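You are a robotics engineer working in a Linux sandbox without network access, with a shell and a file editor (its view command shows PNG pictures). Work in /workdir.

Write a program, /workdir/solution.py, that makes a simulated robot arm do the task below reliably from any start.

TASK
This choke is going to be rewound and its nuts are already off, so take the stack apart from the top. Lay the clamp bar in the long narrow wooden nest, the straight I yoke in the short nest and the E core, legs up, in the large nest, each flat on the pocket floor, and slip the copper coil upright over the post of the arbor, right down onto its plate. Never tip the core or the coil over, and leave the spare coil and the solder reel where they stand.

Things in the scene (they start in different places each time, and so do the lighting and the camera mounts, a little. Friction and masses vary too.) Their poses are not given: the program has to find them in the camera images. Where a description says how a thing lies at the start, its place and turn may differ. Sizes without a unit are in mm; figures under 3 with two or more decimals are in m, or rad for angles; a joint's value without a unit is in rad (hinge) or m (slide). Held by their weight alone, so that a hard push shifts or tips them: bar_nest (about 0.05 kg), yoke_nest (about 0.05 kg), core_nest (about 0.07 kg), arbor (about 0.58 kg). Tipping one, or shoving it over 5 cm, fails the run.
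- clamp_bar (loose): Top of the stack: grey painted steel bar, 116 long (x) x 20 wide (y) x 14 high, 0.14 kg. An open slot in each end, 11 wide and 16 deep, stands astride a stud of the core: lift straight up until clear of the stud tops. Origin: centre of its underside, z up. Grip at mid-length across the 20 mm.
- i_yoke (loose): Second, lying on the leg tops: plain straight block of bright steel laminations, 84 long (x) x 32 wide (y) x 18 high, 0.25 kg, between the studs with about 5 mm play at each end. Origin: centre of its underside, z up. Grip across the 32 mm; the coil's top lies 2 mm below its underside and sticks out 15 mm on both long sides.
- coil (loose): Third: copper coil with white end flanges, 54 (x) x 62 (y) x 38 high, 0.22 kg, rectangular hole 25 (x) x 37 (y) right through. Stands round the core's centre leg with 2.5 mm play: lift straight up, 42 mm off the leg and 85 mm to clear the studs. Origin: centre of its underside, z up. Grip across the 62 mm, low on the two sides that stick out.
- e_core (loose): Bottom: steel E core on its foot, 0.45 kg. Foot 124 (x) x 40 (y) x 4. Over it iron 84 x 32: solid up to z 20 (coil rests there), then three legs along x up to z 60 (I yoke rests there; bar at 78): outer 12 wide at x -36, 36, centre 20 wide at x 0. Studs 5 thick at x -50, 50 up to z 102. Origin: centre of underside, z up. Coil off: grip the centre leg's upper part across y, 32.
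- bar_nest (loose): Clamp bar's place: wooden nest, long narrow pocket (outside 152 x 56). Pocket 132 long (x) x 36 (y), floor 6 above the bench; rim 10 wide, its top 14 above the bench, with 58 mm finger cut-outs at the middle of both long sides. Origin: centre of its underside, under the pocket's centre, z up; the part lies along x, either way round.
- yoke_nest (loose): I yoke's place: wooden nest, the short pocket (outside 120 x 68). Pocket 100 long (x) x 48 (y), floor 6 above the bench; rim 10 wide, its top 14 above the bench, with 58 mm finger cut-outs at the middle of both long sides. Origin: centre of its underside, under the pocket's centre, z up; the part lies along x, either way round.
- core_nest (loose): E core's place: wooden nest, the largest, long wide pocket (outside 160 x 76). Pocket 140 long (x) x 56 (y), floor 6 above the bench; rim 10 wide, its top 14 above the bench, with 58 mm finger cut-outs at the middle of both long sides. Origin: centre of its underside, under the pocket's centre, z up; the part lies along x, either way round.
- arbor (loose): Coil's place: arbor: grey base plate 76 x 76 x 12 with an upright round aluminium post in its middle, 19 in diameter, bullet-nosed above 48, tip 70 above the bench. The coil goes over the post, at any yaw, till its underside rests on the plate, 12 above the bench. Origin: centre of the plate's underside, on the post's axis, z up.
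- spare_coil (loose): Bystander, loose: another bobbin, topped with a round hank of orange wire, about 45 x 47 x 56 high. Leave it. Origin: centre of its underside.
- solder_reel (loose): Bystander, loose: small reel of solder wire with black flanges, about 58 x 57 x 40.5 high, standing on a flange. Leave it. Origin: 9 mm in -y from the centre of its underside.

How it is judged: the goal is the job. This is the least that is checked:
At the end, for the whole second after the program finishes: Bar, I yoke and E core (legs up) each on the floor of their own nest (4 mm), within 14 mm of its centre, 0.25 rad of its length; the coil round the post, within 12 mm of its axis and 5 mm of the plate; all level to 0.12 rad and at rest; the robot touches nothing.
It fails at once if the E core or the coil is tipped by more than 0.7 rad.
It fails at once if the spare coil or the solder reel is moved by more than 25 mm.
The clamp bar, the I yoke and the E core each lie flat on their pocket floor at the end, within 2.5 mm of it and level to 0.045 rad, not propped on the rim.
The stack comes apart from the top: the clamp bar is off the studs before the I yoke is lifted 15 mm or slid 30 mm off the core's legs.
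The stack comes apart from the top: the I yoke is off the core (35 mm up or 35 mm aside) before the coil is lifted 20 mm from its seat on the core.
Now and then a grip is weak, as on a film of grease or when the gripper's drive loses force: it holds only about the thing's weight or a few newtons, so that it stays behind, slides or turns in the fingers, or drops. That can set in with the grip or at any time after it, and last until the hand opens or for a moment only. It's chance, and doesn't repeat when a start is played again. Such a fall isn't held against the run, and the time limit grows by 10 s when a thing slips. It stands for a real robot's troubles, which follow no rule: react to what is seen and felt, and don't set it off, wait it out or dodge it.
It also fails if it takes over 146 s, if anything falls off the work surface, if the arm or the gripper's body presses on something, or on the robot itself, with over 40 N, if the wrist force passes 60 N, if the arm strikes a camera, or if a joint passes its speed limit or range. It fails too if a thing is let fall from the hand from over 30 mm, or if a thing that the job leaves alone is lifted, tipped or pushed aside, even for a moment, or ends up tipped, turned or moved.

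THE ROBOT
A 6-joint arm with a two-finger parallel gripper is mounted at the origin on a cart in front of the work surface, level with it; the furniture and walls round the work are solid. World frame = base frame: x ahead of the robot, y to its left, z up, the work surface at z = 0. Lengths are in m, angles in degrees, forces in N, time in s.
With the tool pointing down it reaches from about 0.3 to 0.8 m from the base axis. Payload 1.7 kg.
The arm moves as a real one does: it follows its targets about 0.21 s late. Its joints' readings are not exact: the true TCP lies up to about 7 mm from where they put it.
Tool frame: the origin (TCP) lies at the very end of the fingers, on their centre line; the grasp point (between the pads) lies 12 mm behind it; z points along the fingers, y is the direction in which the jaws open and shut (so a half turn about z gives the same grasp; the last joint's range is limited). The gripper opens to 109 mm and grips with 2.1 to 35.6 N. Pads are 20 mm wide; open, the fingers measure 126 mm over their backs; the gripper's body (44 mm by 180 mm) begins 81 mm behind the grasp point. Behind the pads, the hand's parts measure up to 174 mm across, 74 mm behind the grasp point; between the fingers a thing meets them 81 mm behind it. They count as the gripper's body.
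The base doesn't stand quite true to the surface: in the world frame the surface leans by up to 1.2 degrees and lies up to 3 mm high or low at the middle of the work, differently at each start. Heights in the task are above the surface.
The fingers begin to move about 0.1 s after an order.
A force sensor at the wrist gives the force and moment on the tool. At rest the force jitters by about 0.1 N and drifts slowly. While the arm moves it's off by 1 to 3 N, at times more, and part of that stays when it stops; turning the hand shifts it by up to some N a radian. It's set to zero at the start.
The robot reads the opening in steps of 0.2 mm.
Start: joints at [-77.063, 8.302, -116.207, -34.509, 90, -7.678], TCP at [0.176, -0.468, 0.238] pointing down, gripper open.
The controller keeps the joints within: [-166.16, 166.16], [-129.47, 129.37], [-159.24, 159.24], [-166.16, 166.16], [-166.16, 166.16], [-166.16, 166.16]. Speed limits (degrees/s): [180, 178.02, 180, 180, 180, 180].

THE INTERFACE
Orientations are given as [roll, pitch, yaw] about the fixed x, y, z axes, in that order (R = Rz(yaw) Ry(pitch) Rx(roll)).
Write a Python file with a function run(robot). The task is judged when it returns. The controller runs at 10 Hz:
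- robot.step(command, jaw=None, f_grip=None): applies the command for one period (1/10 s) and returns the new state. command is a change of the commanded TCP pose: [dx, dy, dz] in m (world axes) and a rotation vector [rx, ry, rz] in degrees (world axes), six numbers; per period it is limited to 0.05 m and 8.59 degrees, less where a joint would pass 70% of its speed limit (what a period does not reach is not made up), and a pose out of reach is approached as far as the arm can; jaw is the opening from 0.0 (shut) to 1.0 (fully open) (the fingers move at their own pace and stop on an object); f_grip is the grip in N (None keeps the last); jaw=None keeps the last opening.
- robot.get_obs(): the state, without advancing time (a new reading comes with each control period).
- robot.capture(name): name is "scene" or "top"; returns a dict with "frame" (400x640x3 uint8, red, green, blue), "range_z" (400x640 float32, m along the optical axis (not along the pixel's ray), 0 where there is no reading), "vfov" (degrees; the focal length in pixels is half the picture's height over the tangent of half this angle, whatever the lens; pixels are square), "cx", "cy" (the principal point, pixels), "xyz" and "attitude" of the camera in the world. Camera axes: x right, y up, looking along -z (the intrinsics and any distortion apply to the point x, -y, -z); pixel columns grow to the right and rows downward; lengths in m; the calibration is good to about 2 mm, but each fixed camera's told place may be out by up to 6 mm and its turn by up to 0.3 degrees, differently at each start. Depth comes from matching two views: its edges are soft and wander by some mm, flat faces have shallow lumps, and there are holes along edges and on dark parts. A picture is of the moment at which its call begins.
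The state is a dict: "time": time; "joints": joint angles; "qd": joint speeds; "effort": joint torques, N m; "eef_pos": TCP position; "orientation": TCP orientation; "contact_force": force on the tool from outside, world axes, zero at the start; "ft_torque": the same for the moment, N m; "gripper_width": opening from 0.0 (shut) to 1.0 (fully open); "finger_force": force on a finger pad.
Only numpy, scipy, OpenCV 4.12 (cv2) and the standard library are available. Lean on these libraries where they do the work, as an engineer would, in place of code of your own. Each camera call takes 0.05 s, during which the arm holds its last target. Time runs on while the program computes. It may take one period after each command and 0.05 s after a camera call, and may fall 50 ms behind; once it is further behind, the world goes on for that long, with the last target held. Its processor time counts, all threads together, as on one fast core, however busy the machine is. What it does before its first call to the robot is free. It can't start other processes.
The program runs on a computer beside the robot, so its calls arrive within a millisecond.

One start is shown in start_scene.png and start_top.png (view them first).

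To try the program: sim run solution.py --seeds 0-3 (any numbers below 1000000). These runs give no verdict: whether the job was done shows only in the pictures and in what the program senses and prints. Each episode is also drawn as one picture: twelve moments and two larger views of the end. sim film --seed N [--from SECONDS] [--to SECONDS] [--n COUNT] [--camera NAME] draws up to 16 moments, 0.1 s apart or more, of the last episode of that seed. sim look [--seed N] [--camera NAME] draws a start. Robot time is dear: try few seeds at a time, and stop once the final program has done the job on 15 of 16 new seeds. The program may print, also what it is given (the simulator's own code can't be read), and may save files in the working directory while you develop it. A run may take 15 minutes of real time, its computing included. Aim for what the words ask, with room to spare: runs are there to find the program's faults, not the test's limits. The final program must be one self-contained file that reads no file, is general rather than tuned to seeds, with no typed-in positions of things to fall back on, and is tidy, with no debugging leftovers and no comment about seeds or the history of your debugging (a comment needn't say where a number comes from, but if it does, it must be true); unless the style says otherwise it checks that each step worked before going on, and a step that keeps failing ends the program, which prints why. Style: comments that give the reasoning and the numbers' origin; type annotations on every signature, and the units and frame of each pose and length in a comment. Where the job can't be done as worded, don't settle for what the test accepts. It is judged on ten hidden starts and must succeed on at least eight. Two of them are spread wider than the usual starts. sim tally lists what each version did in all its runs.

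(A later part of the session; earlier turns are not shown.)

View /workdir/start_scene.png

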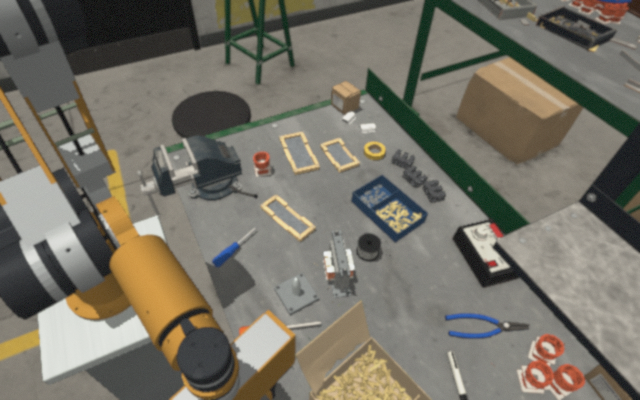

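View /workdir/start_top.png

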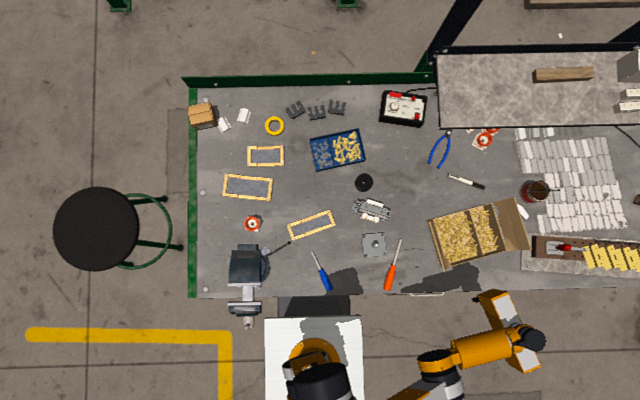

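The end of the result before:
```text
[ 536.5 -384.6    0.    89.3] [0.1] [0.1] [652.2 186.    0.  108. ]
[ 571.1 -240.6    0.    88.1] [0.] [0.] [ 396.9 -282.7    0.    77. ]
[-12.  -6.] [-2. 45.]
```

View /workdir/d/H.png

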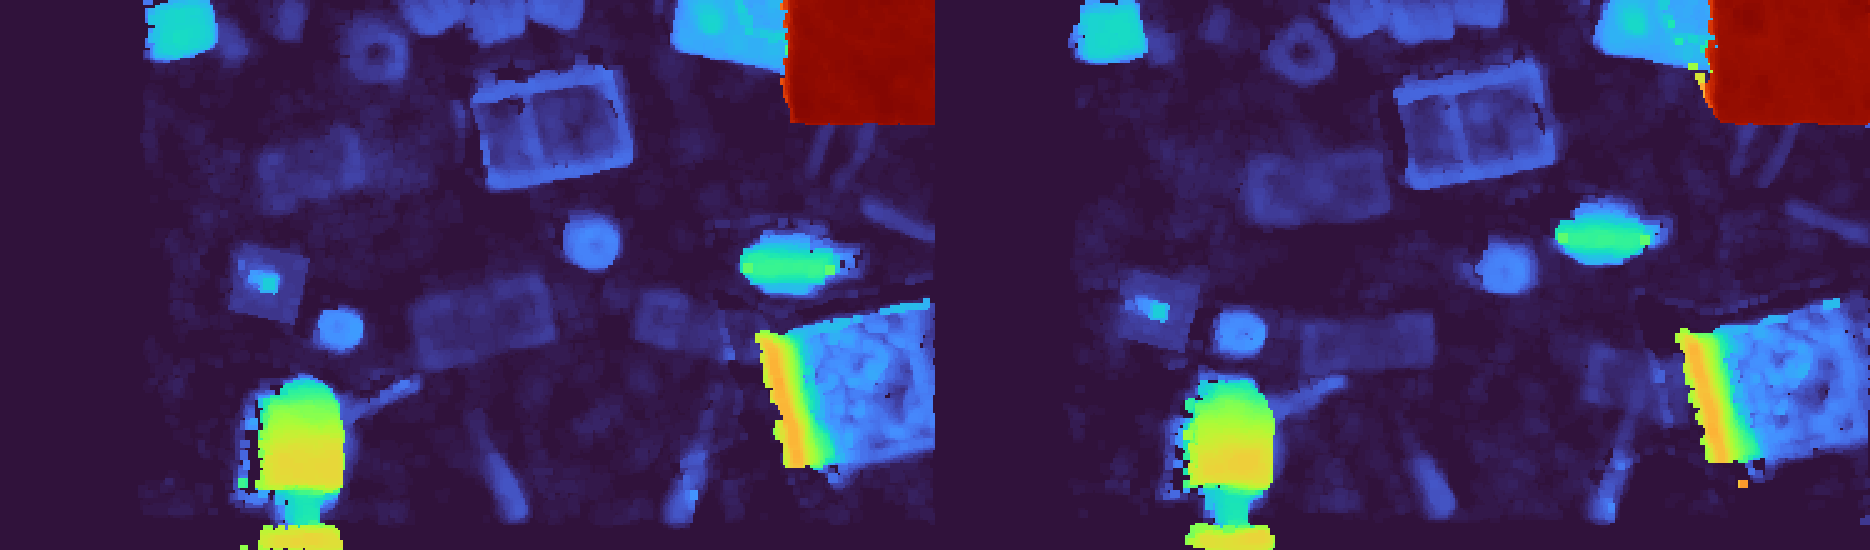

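```bash
cd /workdir && cat -n solution.py | sed -n 1,520p
```

```bash
cd /workdir && cat -n solution.py | sed -n 520,1000p; cat wrap.txt lg.py rp.py ed.py
```

```text
     1	"""Take the choke apart from the top and put each part in its place.
     2	
     3	The cameras' and the arm's errors together exceed the play in the nests, so nothing is placed by dead
     4	reckoning. Both cameras are brought into one frame; the things are found by fitting their drawn shapes to the
     5	edges in the pictures; and before each descent the hand itself is found in the same way, so that only
     6	differences within the same pictures count. Last millimetres are done by feel. After each part the arm steps
     7	aside and looks where it lies; a part that is not in its place is picked up again from there.
     8	
     9	Frames and units: m, rad, N and s unless marked. "Bench frame": the world frame as the top camera tells it,
    10	tilted and shifted so that the bench is z = 0. A pose is [x, y, z, yaw] in the bench frame, of a thing's
    11	origin or of the TCP (tool pointing along the bench's normal, yaw that of the tool's x).
    12	"""
    13	from __future__ import annotations
    14	
    15	import itertools
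    16	from dataclasses import dataclass, field, replace
    17	from typing import Any, Callable
    18	
    19	import cv2
    20	import numpy as np
    21	from scipy import fft, ndimage
    22	from scipy.spatial.transform import Rotation
    23	
    24	Array = np.ndarray
    25	MM = 1e-3
    26	cv2.setNumThreads(1)  # all threads' time counts, so more of them gain nothing
    27	
    28	
    29	class Failure(Exception):
    30	    """The job cannot go on; the message says why."""
    31	
    32	
    33	class Mishap(Exception):
    34	    """A step went wrong in a way that a fresh look and another try may mend."""
    35	
    36	
    37	# ------------------------------------------------------------------------------------------------ shapes
    38	def box(sx: float, sy: float, z0: float, z1: float, x: float = 0, y: float = 0, tint: float = 0) -> list[float]:
    39	    """Box of sx by sy round (x, y), from z0 to z1, in mm in the thing's frame; gives two corners (m) and tint.
    40	
    41	    tint is 1 for wood and orange paint, which are redder than the bench. A shape is an array of boxes.
    42	    """
    43	    return [(x - sx / 2) * MM, (y - sy / 2) * MM, z0 * MM, (x + sx / 2) * MM, (y + sy / 2) * MM, z1 * MM, tint]
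    44	
    45	
    46	def nest_shape(length: float, width: float) -> Array:
    47	    """Nest of the given outside size (mm): base, grey floor, and a 10 mm rim with 58 mm cut-outs."""
    48	    stub = (length - 58) / 2
    49	    boxes = [box(length, width, 0, 5.9, tint=1), box(length - 20, width - 20, 5.9, 6)]
    50	    for sx in (-1, 1):
    51	        boxes.append(box(10, width - 20, 5.9, 14, x=sx * (length - 10) / 2, tint=1))
    52	        boxes += [box(stub, 10, 5.9, 14, sx * (length - stub) / 2, sy * (width - 10) / 2, 1) for sy in (-1, 1)]
    53	    return np.array(boxes)
    54	
    55	
    56	def raised(shape: Array, dz: float) -> Array:
    57	    """The shape moved up by dz (m) in its own frame."""
    58	    return shape + np.array([0, 0, dz, 0, 0, dz, 0])
    59	
    60	
    61	@dataclass(frozen=True, eq=False)
    62	class Part:
    63	    """A part of the stack and the holder that it goes to. Lengths in m, heights along the part's z."""
    64	    name: str
    65	    shape: Array
    66	    holder: Array
    67	    mass: float    # kg
    68	    width: float   # between the pads
    69	    seat: float    # its underside above the core's, in the stack
    70	    grip: float    # the TCP above its underside
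    71	    floor: float   # its underside above the bench, in its holder
    72	    aside: tuple[float, float] = (0.0, 0.0)  # how far off the holder's centre it is to lie, bench frame
    73	
    74	    def __eq__(self, other: object) -> bool:
    75	        """The same part, however it is gripped."""
    76	        return isinstance(other, Part) and self.name == other.name
    77	
    78	    @property
    79	    def size(self) -> Array:
    80	        """Half length, half width and height, m."""
    81	        return self.shape[:, 3:6].max(0)
    82	
    83	
    84	# Sizes are the task's. The arbor's round post is drawn as two square ones, and its bolts as the pictures show
    85	# them. The hand's box and white lid (frame: the TCP's, but z up) are as measured in the pictures, and their
    86	# height above the finger tips as measured by touching known surfaces.
    87	ARBOR = np.array([box(76, 76, 0, 12), box(16, 16, 12, 56), box(9, 9, 56, 68)]
    88	                 + [box(7, 7, 12, 13.5, a * 30, b * 30) for a in (-1, 1) for b in (-1, 1)])
    89	HAND = np.array([box(46, 180, 97.5, 181.5, tint=1), box(38, 169, 181.5, 182)])
    90	# Bar and yoke are gripped as deep as leaves 3 mm under the finger tips; coil and core with the pads' centre
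    91	# (12 mm above the TCP) at or above their centre of mass, so that they hang upright.
    92	BAR = Part("clamp bar", np.array([box(84, 20, 0, 14)]
    93	                                 + [box(16, 4.5, 0, 14, a * 50, b * 7.75) for a in (-1, 1) for b in (-1, 1)]),
    94	           nest_shape(152, 56), 0.14, 0.020, 0.078, 0.003, 0.006)
    95	YOKE = Part("I yoke", np.array([box(84, 32, 0, 18)]), nest_shape(120, 68), 0.25, 0.032, 0.060, 0.003, 0.006)
    96	COIL = Part("coil", np.array([box(54, 12.5, 0, 38, y=s * 24.75) for s in (-1, 1)]
    97	                             + [box(14.5, 37, 0, 38, x=s * 19.75) for s in (-1, 1)]),
    98	            ARBOR, 0.22, 0.062, 0.020, 0.007, 0.012)
    99	CORE = Part("E core", np.array([box(124, 40, 0, 4), box(84, 32, 4, 20), box(20, 32, 20, 60)]
   100	                               + [box(12, 32, 20, 60, x=s * 36) for s in (-1, 1)]
   101	                               + [box(5, 5, 4, 102, x=s * 50) for s in (-1, 1)]),
   102	            nest_shape(160, 76), 0.45, 0.032, 0.0, 0.032, 0.006)
   103	PARTS = [BAR, YOKE, COIL, CORE]  # from the top
   104	STUD_TOP, LEG_TOP, POST_TOP = 0.102, 0.060, 0.070  # m above the bench
   105	BODY_ABOVE_TCP = 0.086  # m: the hand's wide parts begin 74 mm behind the grasp point
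   106	BODY_RADIUS = 0.105     # m: half the body's diagonal and 12 mm to spare
   107	
   108	
   109	def stack_shape(parts: list[Part]) -> Array:
   110	    """The given parts in their seats, in the core's frame."""
   111	    return np.vstack([raised(part.shape, part.seat) for part in parts])
   112	
   113	
   114	def place(points: Array, poses: Array) -> Array:
   115	    """Points (n, 3) of a thing, put at each of poses (k, 4): gives (k, n, 3), m, bench frame."""
   116	    poses = np.atleast_2d(poses).astype(np.float32)
   117	    x, y, z = points.astype(np.float32).T
   118	    c, s = np.cos(poses[:, 3:]), np.sin(poses[:, 3:])
   119	    return np.stack([c * x - s * y + poses[:, :1], s * x + c * y + poses[:, 1:2], z + poses[:, 2:3]], -1)
   120	
   121	
   122	def turn(yaw: float) -> Array:
   123	    """Rotation matrix of yaw (rad) about z."""
   124	    c, s = np.cos(yaw), np.sin(yaw)
   125	    return np.array([[c, -s, 0], [s, c, 0], [0, 0, 1]])
   126	
   127	
   128	def at_height(pose: Array, z: float) -> Array:
   129	    """The pose with its height set to z (m, bench frame)."""
   130	    return np.array([pose[0], pose[1], z, pose[3]])
   131	
   132	
   133	def cast(shape: Array, eye: Array, rays: Array) -> tuple[Array, Array, Array]:
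   134	    """First hit of eye + t * rays on the shape (m, its frame): t (inf: none), the face's axis, the tint."""
   135	    inverse = 1 / np.where(rays == 0, 1e-12, rays)[:, None]
   136	    a, b = (shape[:, :3] - eye) * inverse, (shape[:, 3:6] - eye) * inverse
   137	    near = np.minimum(a, b)
   138	    t = np.where(near.max(2) <= np.maximum(a, b).min(2), near.max(2), np.inf)
   139	    first, rows = t.argmin(1), np.arange(len(rays))
   140	    hit = np.isfinite(t[rows, first])
   141	    face = np.where(hit, near[rows, first].argmax(1), -1)
   142	    return t[rows, first], face, shape[first, 6] * hit * np.where(face == 2, 1, 0.5)  # side faces are dimmer
   143	
   144	
   145	def edge_points(shape: Array) -> tuple[Array, Array]:
   146	    """Points about 4 mm apart along all edges of the shape's boxes, and their directions (m, its frame)."""
   147	    points, along = [], []
   148	    for corners, axis in itertools.product(shape[:, :6].reshape(-1, 2, 3), range(3)):
   149	        n = int((corners[1, axis] - corners[0, axis]) / (4 * MM))
   150	        for ends in itertools.product((0, 1), repeat=2):
   151	            line = np.tile(corners[np.insert(ends, axis, 0), range(3)], (n, 1))
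   152	            line[:, axis] = np.linspace(*corners[:, axis], 2 * n + 1)[1::2]
   153	            points.append(line)
   154	            along.append(np.tile(np.eye(3)[axis], (n, 1)))
   155	    return np.vstack(points), np.vstack(along)
   156	
   157	
   158	# ----------------------------------------------------------------------------------------------- cameras
   159	@dataclass
   160	class View:
   161	    """A picture with depth, and its camera: in the world frame until levelled, then in the bench frame."""
   162	    colour: Array
   163	    depth: Array     # m along the optical axis, 0 where unknown
   164	    focal: float     # pixels
   165	    centre: Array    # pixels
   166	    rotation: Array  # columns: the camera's axes
   167	    eye: Array       # m
   168	    scale: float = 1.0  # factor on the depth as captured
   169	    slopes: dict[bool, list[Array]] = field(default_factory=dict)
   170	
   171	    @staticmethod
   172	    def capture(robot: Any, name: str, count: int, like: View | None = None) -> View:
   173	        """The mean of count captures; the camera's pose is that of like, or else as told."""
   174	        shots = [robot.capture(name) for _ in range(count)]
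   175	        colour = np.mean([s["frame"] for s in shots], 0, dtype=np.float32)
   176	        depths = np.stack([s["range_z"] for s in shots])
   177	        depth = depths.sum(0) / np.maximum((depths > 0).sum(0, dtype=np.float32), 1)
   178	        if like is not None:
   179	            return replace(like, colour=colour, depth=depth * like.scale, slopes={})
   180	        told = shots[0]
   181	        return View(colour, depth, float(len(depth) / 2 / np.tan(np.radians(told["vfov"] / 2))),
   182	                    np.array([told["cx"], told["cy"]]),
   183	                    Rotation.from_euler("xyz", told["attitude"], degrees=True).as_matrix(), np.array(told["xyz"]))
   184	
   185	    def project(self, points: Array) -> tuple[Array, Array]:
   186	        """Pixels (column, row) and depths (m) of points (..., 3)."""
   187	        axes = (self.rotation * [1, -1, -1]).astype(np.float32)
   188	        q = (points.astype(np.float32) - self.eye.astype(np.float32)) @ axes
   189	        return q[..., :2] * (self.focal / q[..., 2:]) + self.centre.astype(np.float32), q[..., 2]
   190	
   191	    def rays(self, rows: Array, cols: Array) -> Array:
   192	        """Directions (n, 3) of the pixels' rays, per m of depth."""
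   193	        x, y = (cols - self.centre[0]) / self.focal, (self.centre[1] - rows) / self.focal
   194	        return (np.outer(self.rotation[:, 0], x) + np.outer(self.rotation[:, 1], y) - self.rotation[:, 2:]).T
   195	
   196	    def cloud(self, mask: Array | bool = True) -> Array:
   197	        """The points (n, 3; m) that the depth picture shows within mask."""
   198	        rows, cols = np.nonzero((self.depth > 0) & (self.depth < 1.7) & mask)  # farther off is only the floor
   199	        return self.rays(rows, cols) * self.depth[rows, cols, None] + self.eye
   200	
   201	    def level(self) -> tuple[Array, Array]:
   202	        """Fit the bench's plane and make it z = 0; gives that frame's axes and origin (m) in the world frame."""
   203	        p = self.cloud()
   204	        p = p[(p[:, 0] > 0.25) & (p[:, 0] < 0.8) & (abs(p[:, 1]) < 0.4) & (abs(p[:, 2]) < 0.03)]
   205	        design, keep = np.c_[p[:, :2], np.ones(len(p))], np.ones(len(p), bool)
   206	        for limit in (10, 6, 4, 4, 4, 4):  # mm: narrows down to twice the depth noise
   207	            plane = np.linalg.lstsq(design[keep], p[keep, 2], rcond=None)[0]
   208	            keep = abs(design @ plane - p[:, 2]) < limit * MM
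   209	        axes = Rotation.from_rotvec([plane[1], -plane[0], 0]).as_matrix()
   210	        origin = np.array([0, 0, plane[2]])
   211	        self.rotation, self.eye = axes.T @ self.rotation, axes.T @ (self.eye - origin)
   212	        return axes, origin
   213	
   214	    def slope(self, tinted: bool) -> list[Array]:
   215	        """Gradients along columns and rows, grey levels per pixel: of red minus blue if tinted, else per colour."""
   216	        if tinted not in self.slopes:
   217	            image = self.colour[..., 0] - self.colour[..., 2] if tinted else self.colour
   218	            slopes = [cv2.Scharr(image, cv2.CV_32F, *d, scale=1 / 32) for d in ((1, 0), (0, 1))]
   219	            if not tinted:  # the nests' bright yellow rims must not attract the outline of a grey part
   220	                yellow = self.colour[..., 1] - self.colour[..., 2]
   221	                wood = cv2.dilate((yellow > np.median(yellow[::8, ::8]) + 30).astype(np.uint8), np.ones((3, 3)))
   222	                for slope in slopes:
   223	                    slope[wood > 0] *= 0.1
   224	            self.slopes[tinted] = slopes
   225	        return self.slopes[tinted]
   226	
   227	
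   228	class Outline:
   229	    """The edges of a shape that a view shows if the shape is near pose."""
   230	
   231	    def __init__(self, view: View, shape: Array, pose: Array) -> None:
   232	        self.view, self.tinted = view, bool(shape[:, 6].any())
   233	        points, along = edge_points(shape)
   234	        eye = turn(pose[3]).T @ (view.eye - pose[:3])
   235	        across = np.cross(points - eye, along)
   236	        across *= 0.3 * MM / np.linalg.norm(across, axis=1, keepdims=True)
   237	        # Look just past each side of the edge: it shows if it is in front and the two sides differ.
   238	        (t0, face0, tint0), (t1, face1, tint1) = (cast(shape, eye, points + s * across - eye) for s in (-1, 1))
   239	        t0, t1 = np.minimum(t0, 2), np.minimum(t1, 2)
   240	        differ = tint0 != tint1 if self.tinted else (face0 != face1) | (abs(t0 - t1) > 0.004)
   241	        pixels, depth = view.project(place(points, pose))
   242	        seen = cv2.remap(view.depth, pixels, None, cv2.INTER_NEAREST)[0]
   243	        hidden = (seen > 0) & (seen < depth[0] - 0.04)  # behind the arm or the clutter
   244	        keep = differ & (abs(np.minimum(t0, t1) - 1) < 0.003) & ~hidden
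   245	        step = (view.project(place(points + 10 * MM * along, pose))[0] - pixels)[0]
   246	        length = np.linalg.norm(step, axis=1) + 1e-9
   247	        normal = step[:, ::-1] * [1, -1] / length[:, None]
   248	        weight = np.minimum(length / 2.5, 1)  # an edge seen end-on covers few pixels and counts for as little
< truncated lines 249-292 >
..., ...], reach: int) -> tuple[Array, float]:
   293	    """The best of the fits that start from the pose turned by each of turns (degrees), and its match."""
   294	    fits = [fit(views, shape, pose + [0, 0, 0, np.radians(t)], FLAT, reach) for t in turns]
   295	    return fit(views, shape, max(fits, key=lambda f: f[1])[0], FLAT, 1)
   296	
   297	
   298	def height_error(views: list[View], shape: Array, pose: Array) -> Array:
   299	    """By how much (m) the depth pictures show the shape's surface higher than it would be at pose, per pixel."""
   300	    errors = []
   301	    for view in views:
   302	        pixels = view.project(place(shape[:, :6].reshape(-1, 3), pose))[0][0]
   303	        size = np.array(view.depth.shape[::-1])
   304	        low = np.clip(pixels.min(0).astype(int) - 20, 0, size - 1)
   305	        high = np.clip(pixels.max(0).astype(int) + 20, 1, size)
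   306	        rows, cols = np.mgrid[low[1]:high[1], low[0]:high[0]]
   307	        rays, axes = view.rays(rows.ravel(), cols.ravel()), turn(pose[3])
   308	        depth = cast(shape, axes.T @ (view.eye - pose[:3]), rays @ axes)[0]
   309	        inner = ndimage.binary_erosion(np.isfinite(depth).reshape(rows.shape), iterations=2).ravel()  # edges are soft
   310	        seen = view.depth[rows, cols].ravel()
   311	        keep = inner & (seen > 0) & (seen > depth - 0.06)  # nearer still is something in front
   312	        errors.append((seen[keep] - depth[keep]) * rays[keep, 2])
   313	    return np.concatenate(errors)
   314	
   315	
   316	def register(scene: View, nests: list[tuple[Array, Array]]) -> None:
   317	    """Shift, turn and scale the levelled scene camera until it sees the nests (shape, pose) where they are."""
   318	    outlines = [Outline(scene, shape, pose) for shape, pose in nests]
   319	    pivot = np.mean([pose[:3] for _, pose in nests], 0)
   320	    points = [place(o.points, pose)[0] - pivot for o, (_, pose) in zip(outlines, nests)]
   321	
   322	    def score(trials: Array) -> Array:
   323	        """Rows: shift in x and y (m), log of the scale, turn (rad), all about the pivot."""
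   324	        grow = np.exp(trials[:, 2])[:, None, None]
   325	        return sum(o.match(place(p, trials * [1, 1, 0, 1]) * grow + pivot) for o, p in zip(outlines, points))
   326	
   327	    best = climb(score, np.zeros(4), np.array([3 * MM, 3 * MM, 0, 0]), 8)[0]  # each camera may be 13 mm out
   328	    best = climb(score, best, np.array([MM, MM, 0.004, 0.005]), 1)[0]
   329	    scene.scale, back = float(np.exp(-best[2])), turn(-best[3])
   330	    scene.rotation, scene.depth = back @ scene.rotation, scene.depth * scene.scale
   331	    scene.eye = back @ ((scene.eye - pivot) * scene.scale - [*best[:2], 0]) + pivot
   332	
   333	
   334	# ------------------------------------------------------------------------------------- maps of the bench
   335	CELL = 3 * MM  # about a pixel of the top camera
   336	GRID = np.stack(np.meshgrid(np.arange(0.2, 0.86, CELL), np.arange(-0.56, 0.56, CELL), indexing="ij"), -1)  # m
   337	REACH = np.linalg.norm(GRID, axis=2)  # m from the arm's axis
   338	HALF = 34  # cells from the middle of a template to its edge: covers the largest nest
   339	PADDED = (270, 432)  # room for GRID and HALF, in sizes that transform fast
   340	
   341	
   342	def cells_of(xy: Array) -> tuple[Array, Array]:
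   343	    """Indices of the cells of GRID nearest to xy (..., 2; m, bench frame)."""
   344	    cells = np.clip(np.rint((xy - GRID[0, 0]) / CELL).astype(int), 0, np.array(GRID.shape[:2]) - 1)
   345	    return cells[..., 0], cells[..., 1]
   346	
   347	
   348	def on_grid(points: Array) -> Array:
   349	    """Those of the points (n, 3; m, bench frame) that lie over GRID, less the hand parked above its near edge."""
   350	    ceiling = np.where(points[:, 0] < 0.35, 0.2, 0.3)  # farther out it takes in the shelf, 0.23 high
   351	    inside = ((points[:, :2] > GRID[0, 0]) & (points[:, :2] < GRID[-1, -1])).all(1)
   352	    return points[inside & (points[:, 2] > -0.02) & (points[:, 2] < ceiling)]
   353	
   354	
   355	def height_map(views: list[View], doubt: float = np.inf) -> Array:
   356	    """Height (m) of each cell of GRID; -1 where no camera saw it.
   357	
   358	    Behind each tall thing the oblique view strews points in mid-air, so up to the height doubt (m) its points count
   359	    only where the top camera confirms them.
   360	    """
   361	    top, side = (on_grid(view.cloud()) for view in views)
   362	    heights = np.full(GRID.shape[:2], -1, np.float32)
   363	    np.maximum.at(heights, cells_of(top[:, :2]), top[:, 2].clip(0).astype(np.float32))
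   364	    confirmed = 0.006 + 2.5 * cv2.dilate(heights.clip(0), np.ones((3, 3)))  # it reads thin things far too low
   365	    side = side[(side[:, 2] < confirmed[cells_of(side[:, :2])]) | (side[:, 2] > doubt)]
   366	    np.maximum.at(heights, cells_of(side[:, :2]), side[:, 2].clip(0).astype(np.float32))
   367	    return heights
   368	
   369	
   370	def stamp(shape: Array, pose: Array, margin: float) -> Array:
   371	    """A map of the heights (m) of the shape at pose alone, widened by margin (m)."""
   372	    heights, (i, j) = np.zeros(np.add(GRID.shape[:2], 2 * HALF), np.float32), cells_of(pose[:2])
   373	    heights[i:i + 2 * HALF + 1, j:j + 2 * HALF + 1] = footprint(raised(shape, pose[2]), pose[3], margin)
   374	    return heights[HALF:-HALF, HALF:-HALF]
   375	
   376	
   377	def spread(heights: Array, radius: float) -> Array:
   378	    """The map of the greatest height within radius (m) of each cell."""
   379	    return cv2.dilate(heights, cv2.getStructuringElement(cv2.MORPH_ELLIPSE, (2 * int(radius / CELL) + 1,) * 2))
   380	
   381	
   382	def footprint(shape: Array, yaw: float, margin: float = 0) -> Array:
   383	    """Template of the heights (m) of the shape, widened by margin (m) and turned by yaw."""
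   384	    u, v = np.mgrid[-HALF:HALF + 1, -HALF:HALF + 1] * CELL
   385	    x, y = np.cos(yaw) * u + np.sin(yaw) * v, np.cos(yaw) * v - np.sin(yaw) * u
   386	    x0, y0, _, x1, y1, z1, _ = shape.T[:, :, None, None]
   387	    inside = (x >= x0 - margin) & (x <= x1 + margin) & (y >= y0 - margin) & (y <= y1 + margin)
   388	    return (inside * z1).max(0).astype(np.float32)
   389	
   390	
   391	def correlator(image: Array) -> Callable[[Array], Array]:
   392	    """A function that correlates this map with a template; the map is transformed only once."""
   393	    spectrum = fft.rfft2(image.astype(np.float32), PADDED)
   394	
   395	    def correlate(template: Array) -> Array:
   396	        full = fft.irfft2(spectrum * fft.rfft2(template[::-1, ::-1].astype(np.float32), PADDED), PADDED)
   397	        return full[HALF:HALF + image.shape[0], HALF:HALF + image.shape[1]]
   398	    return correlate
   399	
   400	
   401	def best_poses(scores: Array, yaws: Array, count: int) -> list[tuple[Array, float]]:
   402	    """The poses on the bench, 30 mm apart or more, with the highest of scores (yaw, x, y), and those scores."""
   403	    best, found = scores.max(0), []
   404	    for _ in range(count):
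   405	        i, j = np.unravel_index(best.argmax(), best.shape)
   406	        found.append((np.array([*GRID[i, j], 0, yaws[scores[:, i, j].argmax()]]), float(best[i, j])))
   407	        best[np.linalg.norm(GRID - GRID[i, j], axis=2) < 0.03] = -np.inf
   408	    return found
   409	
   410	
   411	def find_nest(top: View, part: Part) -> Array:
   412	    """Pose of the part's nest: a ring of its size that is redder than what is inside and round it."""
   413	    pixels = top.project(np.dstack([GRID, np.full(GRID.shape[:2], 0.012)]))[0]
   414	    colour = cv2.remap(top.colour, pixels, None, cv2.INTER_LINEAR)
   415	    red = (colour[..., 0] - colour[..., 2]) / (colour[..., 0] + colour[..., 2] + 30)
   416	    wood = correlator(np.clip((red - np.median(red)) / 0.12, 0, 1))
   417	    yaws, scores = np.radians(np.arange(0, 180, 6)), []
   418	    for yaw in yaws:
   419	        around, outer, inner = (footprint(part.holder[:1], yaw, margin * MM) > 0 for margin in (9, 0, -10))
   420	        rim, rest = outer & ~inner, inner | around & ~outer
   421	        scores.append(wood(rim / rim.sum() - rest / rest.sum()))
   422	    pose, score = best_poses(np.array(scores), yaws, 1)[0]
   423	    if score < 0.5:  # a nest in plain view scores about 0.8
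   424	        raise Failure(f"the nest of the {part.name} is not to be seen")
   425	    return fit([top], part.holder, pose, FLAT, 2)[0]
   426	
   427	
   428	def find_standing(views: list[View], heights: Array, shape: Array, name: str) -> Array:
   429	    """Pose of a tall shape that stands on the bench within reach: by the height map, then by its edges."""
   430	    def soften(height: Array) -> Array:
   431	        """Tall things have the larger errors at their edges; the root evens that out."""
   432	        return np.sqrt(height + 0.005) - 0.005 ** 0.5
   433	
   434	    known, first, second = (correlator((heights >= 0) * soften(heights.clip(0)) ** power) for power in (0, 1, 2))
   435	    yaws, scores = np.radians(np.arange(0, 180, 10)), []
   436	    for yaw in yaws:  # 1 - squared error / squared heights: 1 is a perfect match, 0 is bare bench
   437	        model = soften(cv2.GaussianBlur(footprint(shape, yaw), (0, 0), 1))
   438	        gain = 2 * first(model) - second(footprint(shape, yaw, 0.015) > 0)
   439	        scores.append(gain / np.maximum(known(model ** 2), 0.7 * (model ** 2).sum()))
   440	    likely = (cv2.dilate(heights, np.ones((5, 5))) > 0.5 * shape[:, 5].max()) & (REACH > 0.3) & (REACH < 0.84)
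   441	    found = []
   442	    for pose, score in best_poses(np.where(likely, scores, -1), yaws, 3):
   443	        pose, match = fit(views, shape, pose, FLAT, 3)
   444	        found.append((score + 2 * match, pose))
   445	    score, pose = max(found, key=lambda f: f[0])
   446	    if score < 1.0:  # the right thing scores 1.2 to 1.7
   447	        raise Failure(f"the {name} is not to be seen")
   448	    return best_fit(views, shape, pose, (-40, -20, 0, 20, 40), 3)[0]  # depth tells a square plate's yaw badly
   449	
   450	
   451	def new_lumps(views: list[View], before: list[View]) -> list[Array]:
   452	    """Clouds (n, 3; m) of what stands up on the bench now and did not before, the largest first."""
   453	    clouds = []
   454	    for now, old in zip(views, before):
   455	        nearer = np.where((now.depth > 0) & (old.depth > 0), old.depth - now.depth, 0).astype(np.float32)
   456	        mask = (cv2.medianBlur(nearer, 5) > 0.007).astype(np.uint8)  # half the height of the lowest part
   457	        clouds.append(now.cloud(cv2.morphologyEx(mask, cv2.MORPH_OPEN, np.ones((3, 3))) > 0))
   458	    p = on_grid(np.vstack(clouds))
   459	    p = p[p[:, 2] > 0.005]
   460	    taken = np.zeros(GRID.shape[:2], bool)
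   461	    taken[cells_of(p[:, :2])] = True
   462	    labels = ndimage.label(ndimage.binary_dilation(taken))[0][cells_of(p[:, :2])]
   463	    lumps = [p[labels == label] for label in np.unique(labels)]
   464	    return sorted((lump for lump in lumps if len(lump) > 80), key=len, reverse=True)
   465	
   466	
   467	class Bench:
   468	    """What the cameras know: the latest views and the poses of the things."""
   469	
   470	    def __init__(self, robot: Any) -> None:
   471	        self.robot = robot
   472	        self.views = top, scene = [View.capture(robot, name, 3) for name in ("top", "scene")]
   473	        self.axes, self.origin = top.level()  # of the bench frame, in the world frame
   474	        scene.level()
   475	        self.holders = {part.name: find_nest(top, part) for part in (BAR, YOKE, CORE)}
   476	        register(scene, [(part.holder, self.holders[part.name]) for part in (BAR, YOKE, CORE)])
   477	        heights = height_map(self.views)
   478	        self.stack = find_standing(self.views, heights, stack_shape(PARTS), "stack")
   479	        self.holders[COIL.name] = find_standing(self.views, heights, ARBOR, "arbor")
   480	        self.obstacles = self.map_obstacles()
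   481	
   482	    def look(self, count: int) -> list[View]:
   483	        """Fresh views from both cameras, each the mean of count captures."""
   484	        return [View.capture(self.robot, name, count, like) for name, like in zip(("top", "scene"), self.views)]
   485	
   486	    def survey(self) -> None:
   487	        """Renew the views, the map and the nests' poses (a touch shifts a nest). The arm must be parked."""
   488	        self.views = self.look(2)
   489	        for part in (BAR, YOKE, CORE):
   490	            pose, match = fit(self.views, part.holder, self.holders[part.name], FLAT, 1)
   491	            if match < 0.3:  # a nest that is where it is sought matches with about 0.5
   492	                pose = find_nest(self.views[0], part)
   493	            self.holders[part.name] = pose
   494	        self.obstacles = self.map_obstacles()
   495	
   496	    def map_obstacles(self) -> Array:
   497	        """Heights (m) on GRID without lone points, and with the studs and the post, which depth misses."""
   498	        heights = cv2.dilate(height_map(self.views, doubt=STUD_TOP).clip(0), np.ones((2, 2)))
   499	        return np.maximum.reduce([cv2.morphologyEx(heights, cv2.MORPH_OPEN, np.ones((3, 3))),
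   500	                                  stamp(CORE.shape, self.stack, CELL), stamp(ARBOR, self.holders[COIL.name], CELL)])
   501	
   502	    def take_off_map(self, part: Part, pose: Array) -> None:
   503	        """Forget the part at pose as an obstacle, now that it is in the hand, so that it can be carried low."""
   504	        if part == CORE:
   505	            self.obstacles[stamp(part.shape, pose, 0.012) > 0] = pose[2] + 0.01
   506	
   507	    def headroom(self, poses: Array, margin: float) -> Array:
   508	        """The lowest TCP height (m) over each of poses (k, 4) at which the hand's body clears all by margin (m)."""
   509	        body = [[x, y, 0] for x in np.linspace(-1, 1, 9) * (0.022 + margin)
   510	                for y in np.linspace(-1, 1, 35) * (0.09 + margin)]
   511	        return self.obstacles[cells_of(place(np.array(body), poses)[..., :2])].max(1) + margin - BODY_ABOVE_TCP
   512	
   513	    def intruder(self, part: Part) -> Array:
   514	        """Points (n, 2; m, the nest's frame) of a bright rod, such as a tool's shaft, that reaches into the nest."""
   515	        half = part.holder[0, 4] + 0.015
   516	        xy = np.stack(np.meshgrid(np.arange(-42, 43) * MM, np.arange(-half, half, MM)), -1)
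   517	        points = place(np.c_[xy.reshape(-1, 2), np.full(xy.size // 2, 0.012)], self.holders[part.name])
   518	        pixels = self.views[0].project(points)[0].reshape(xy.shape)
   519	        light = cv2.blur(cv2.remap(self.views[0].colour, pixels, None, cv2.INTER_LINEAR).min(2), (1, 3))
   520	        ridge = light[:, 7:-7] - np.maximum(light[:, :-14], light[:, 14:]) > 12  # brighter than 7 mm to either side
```

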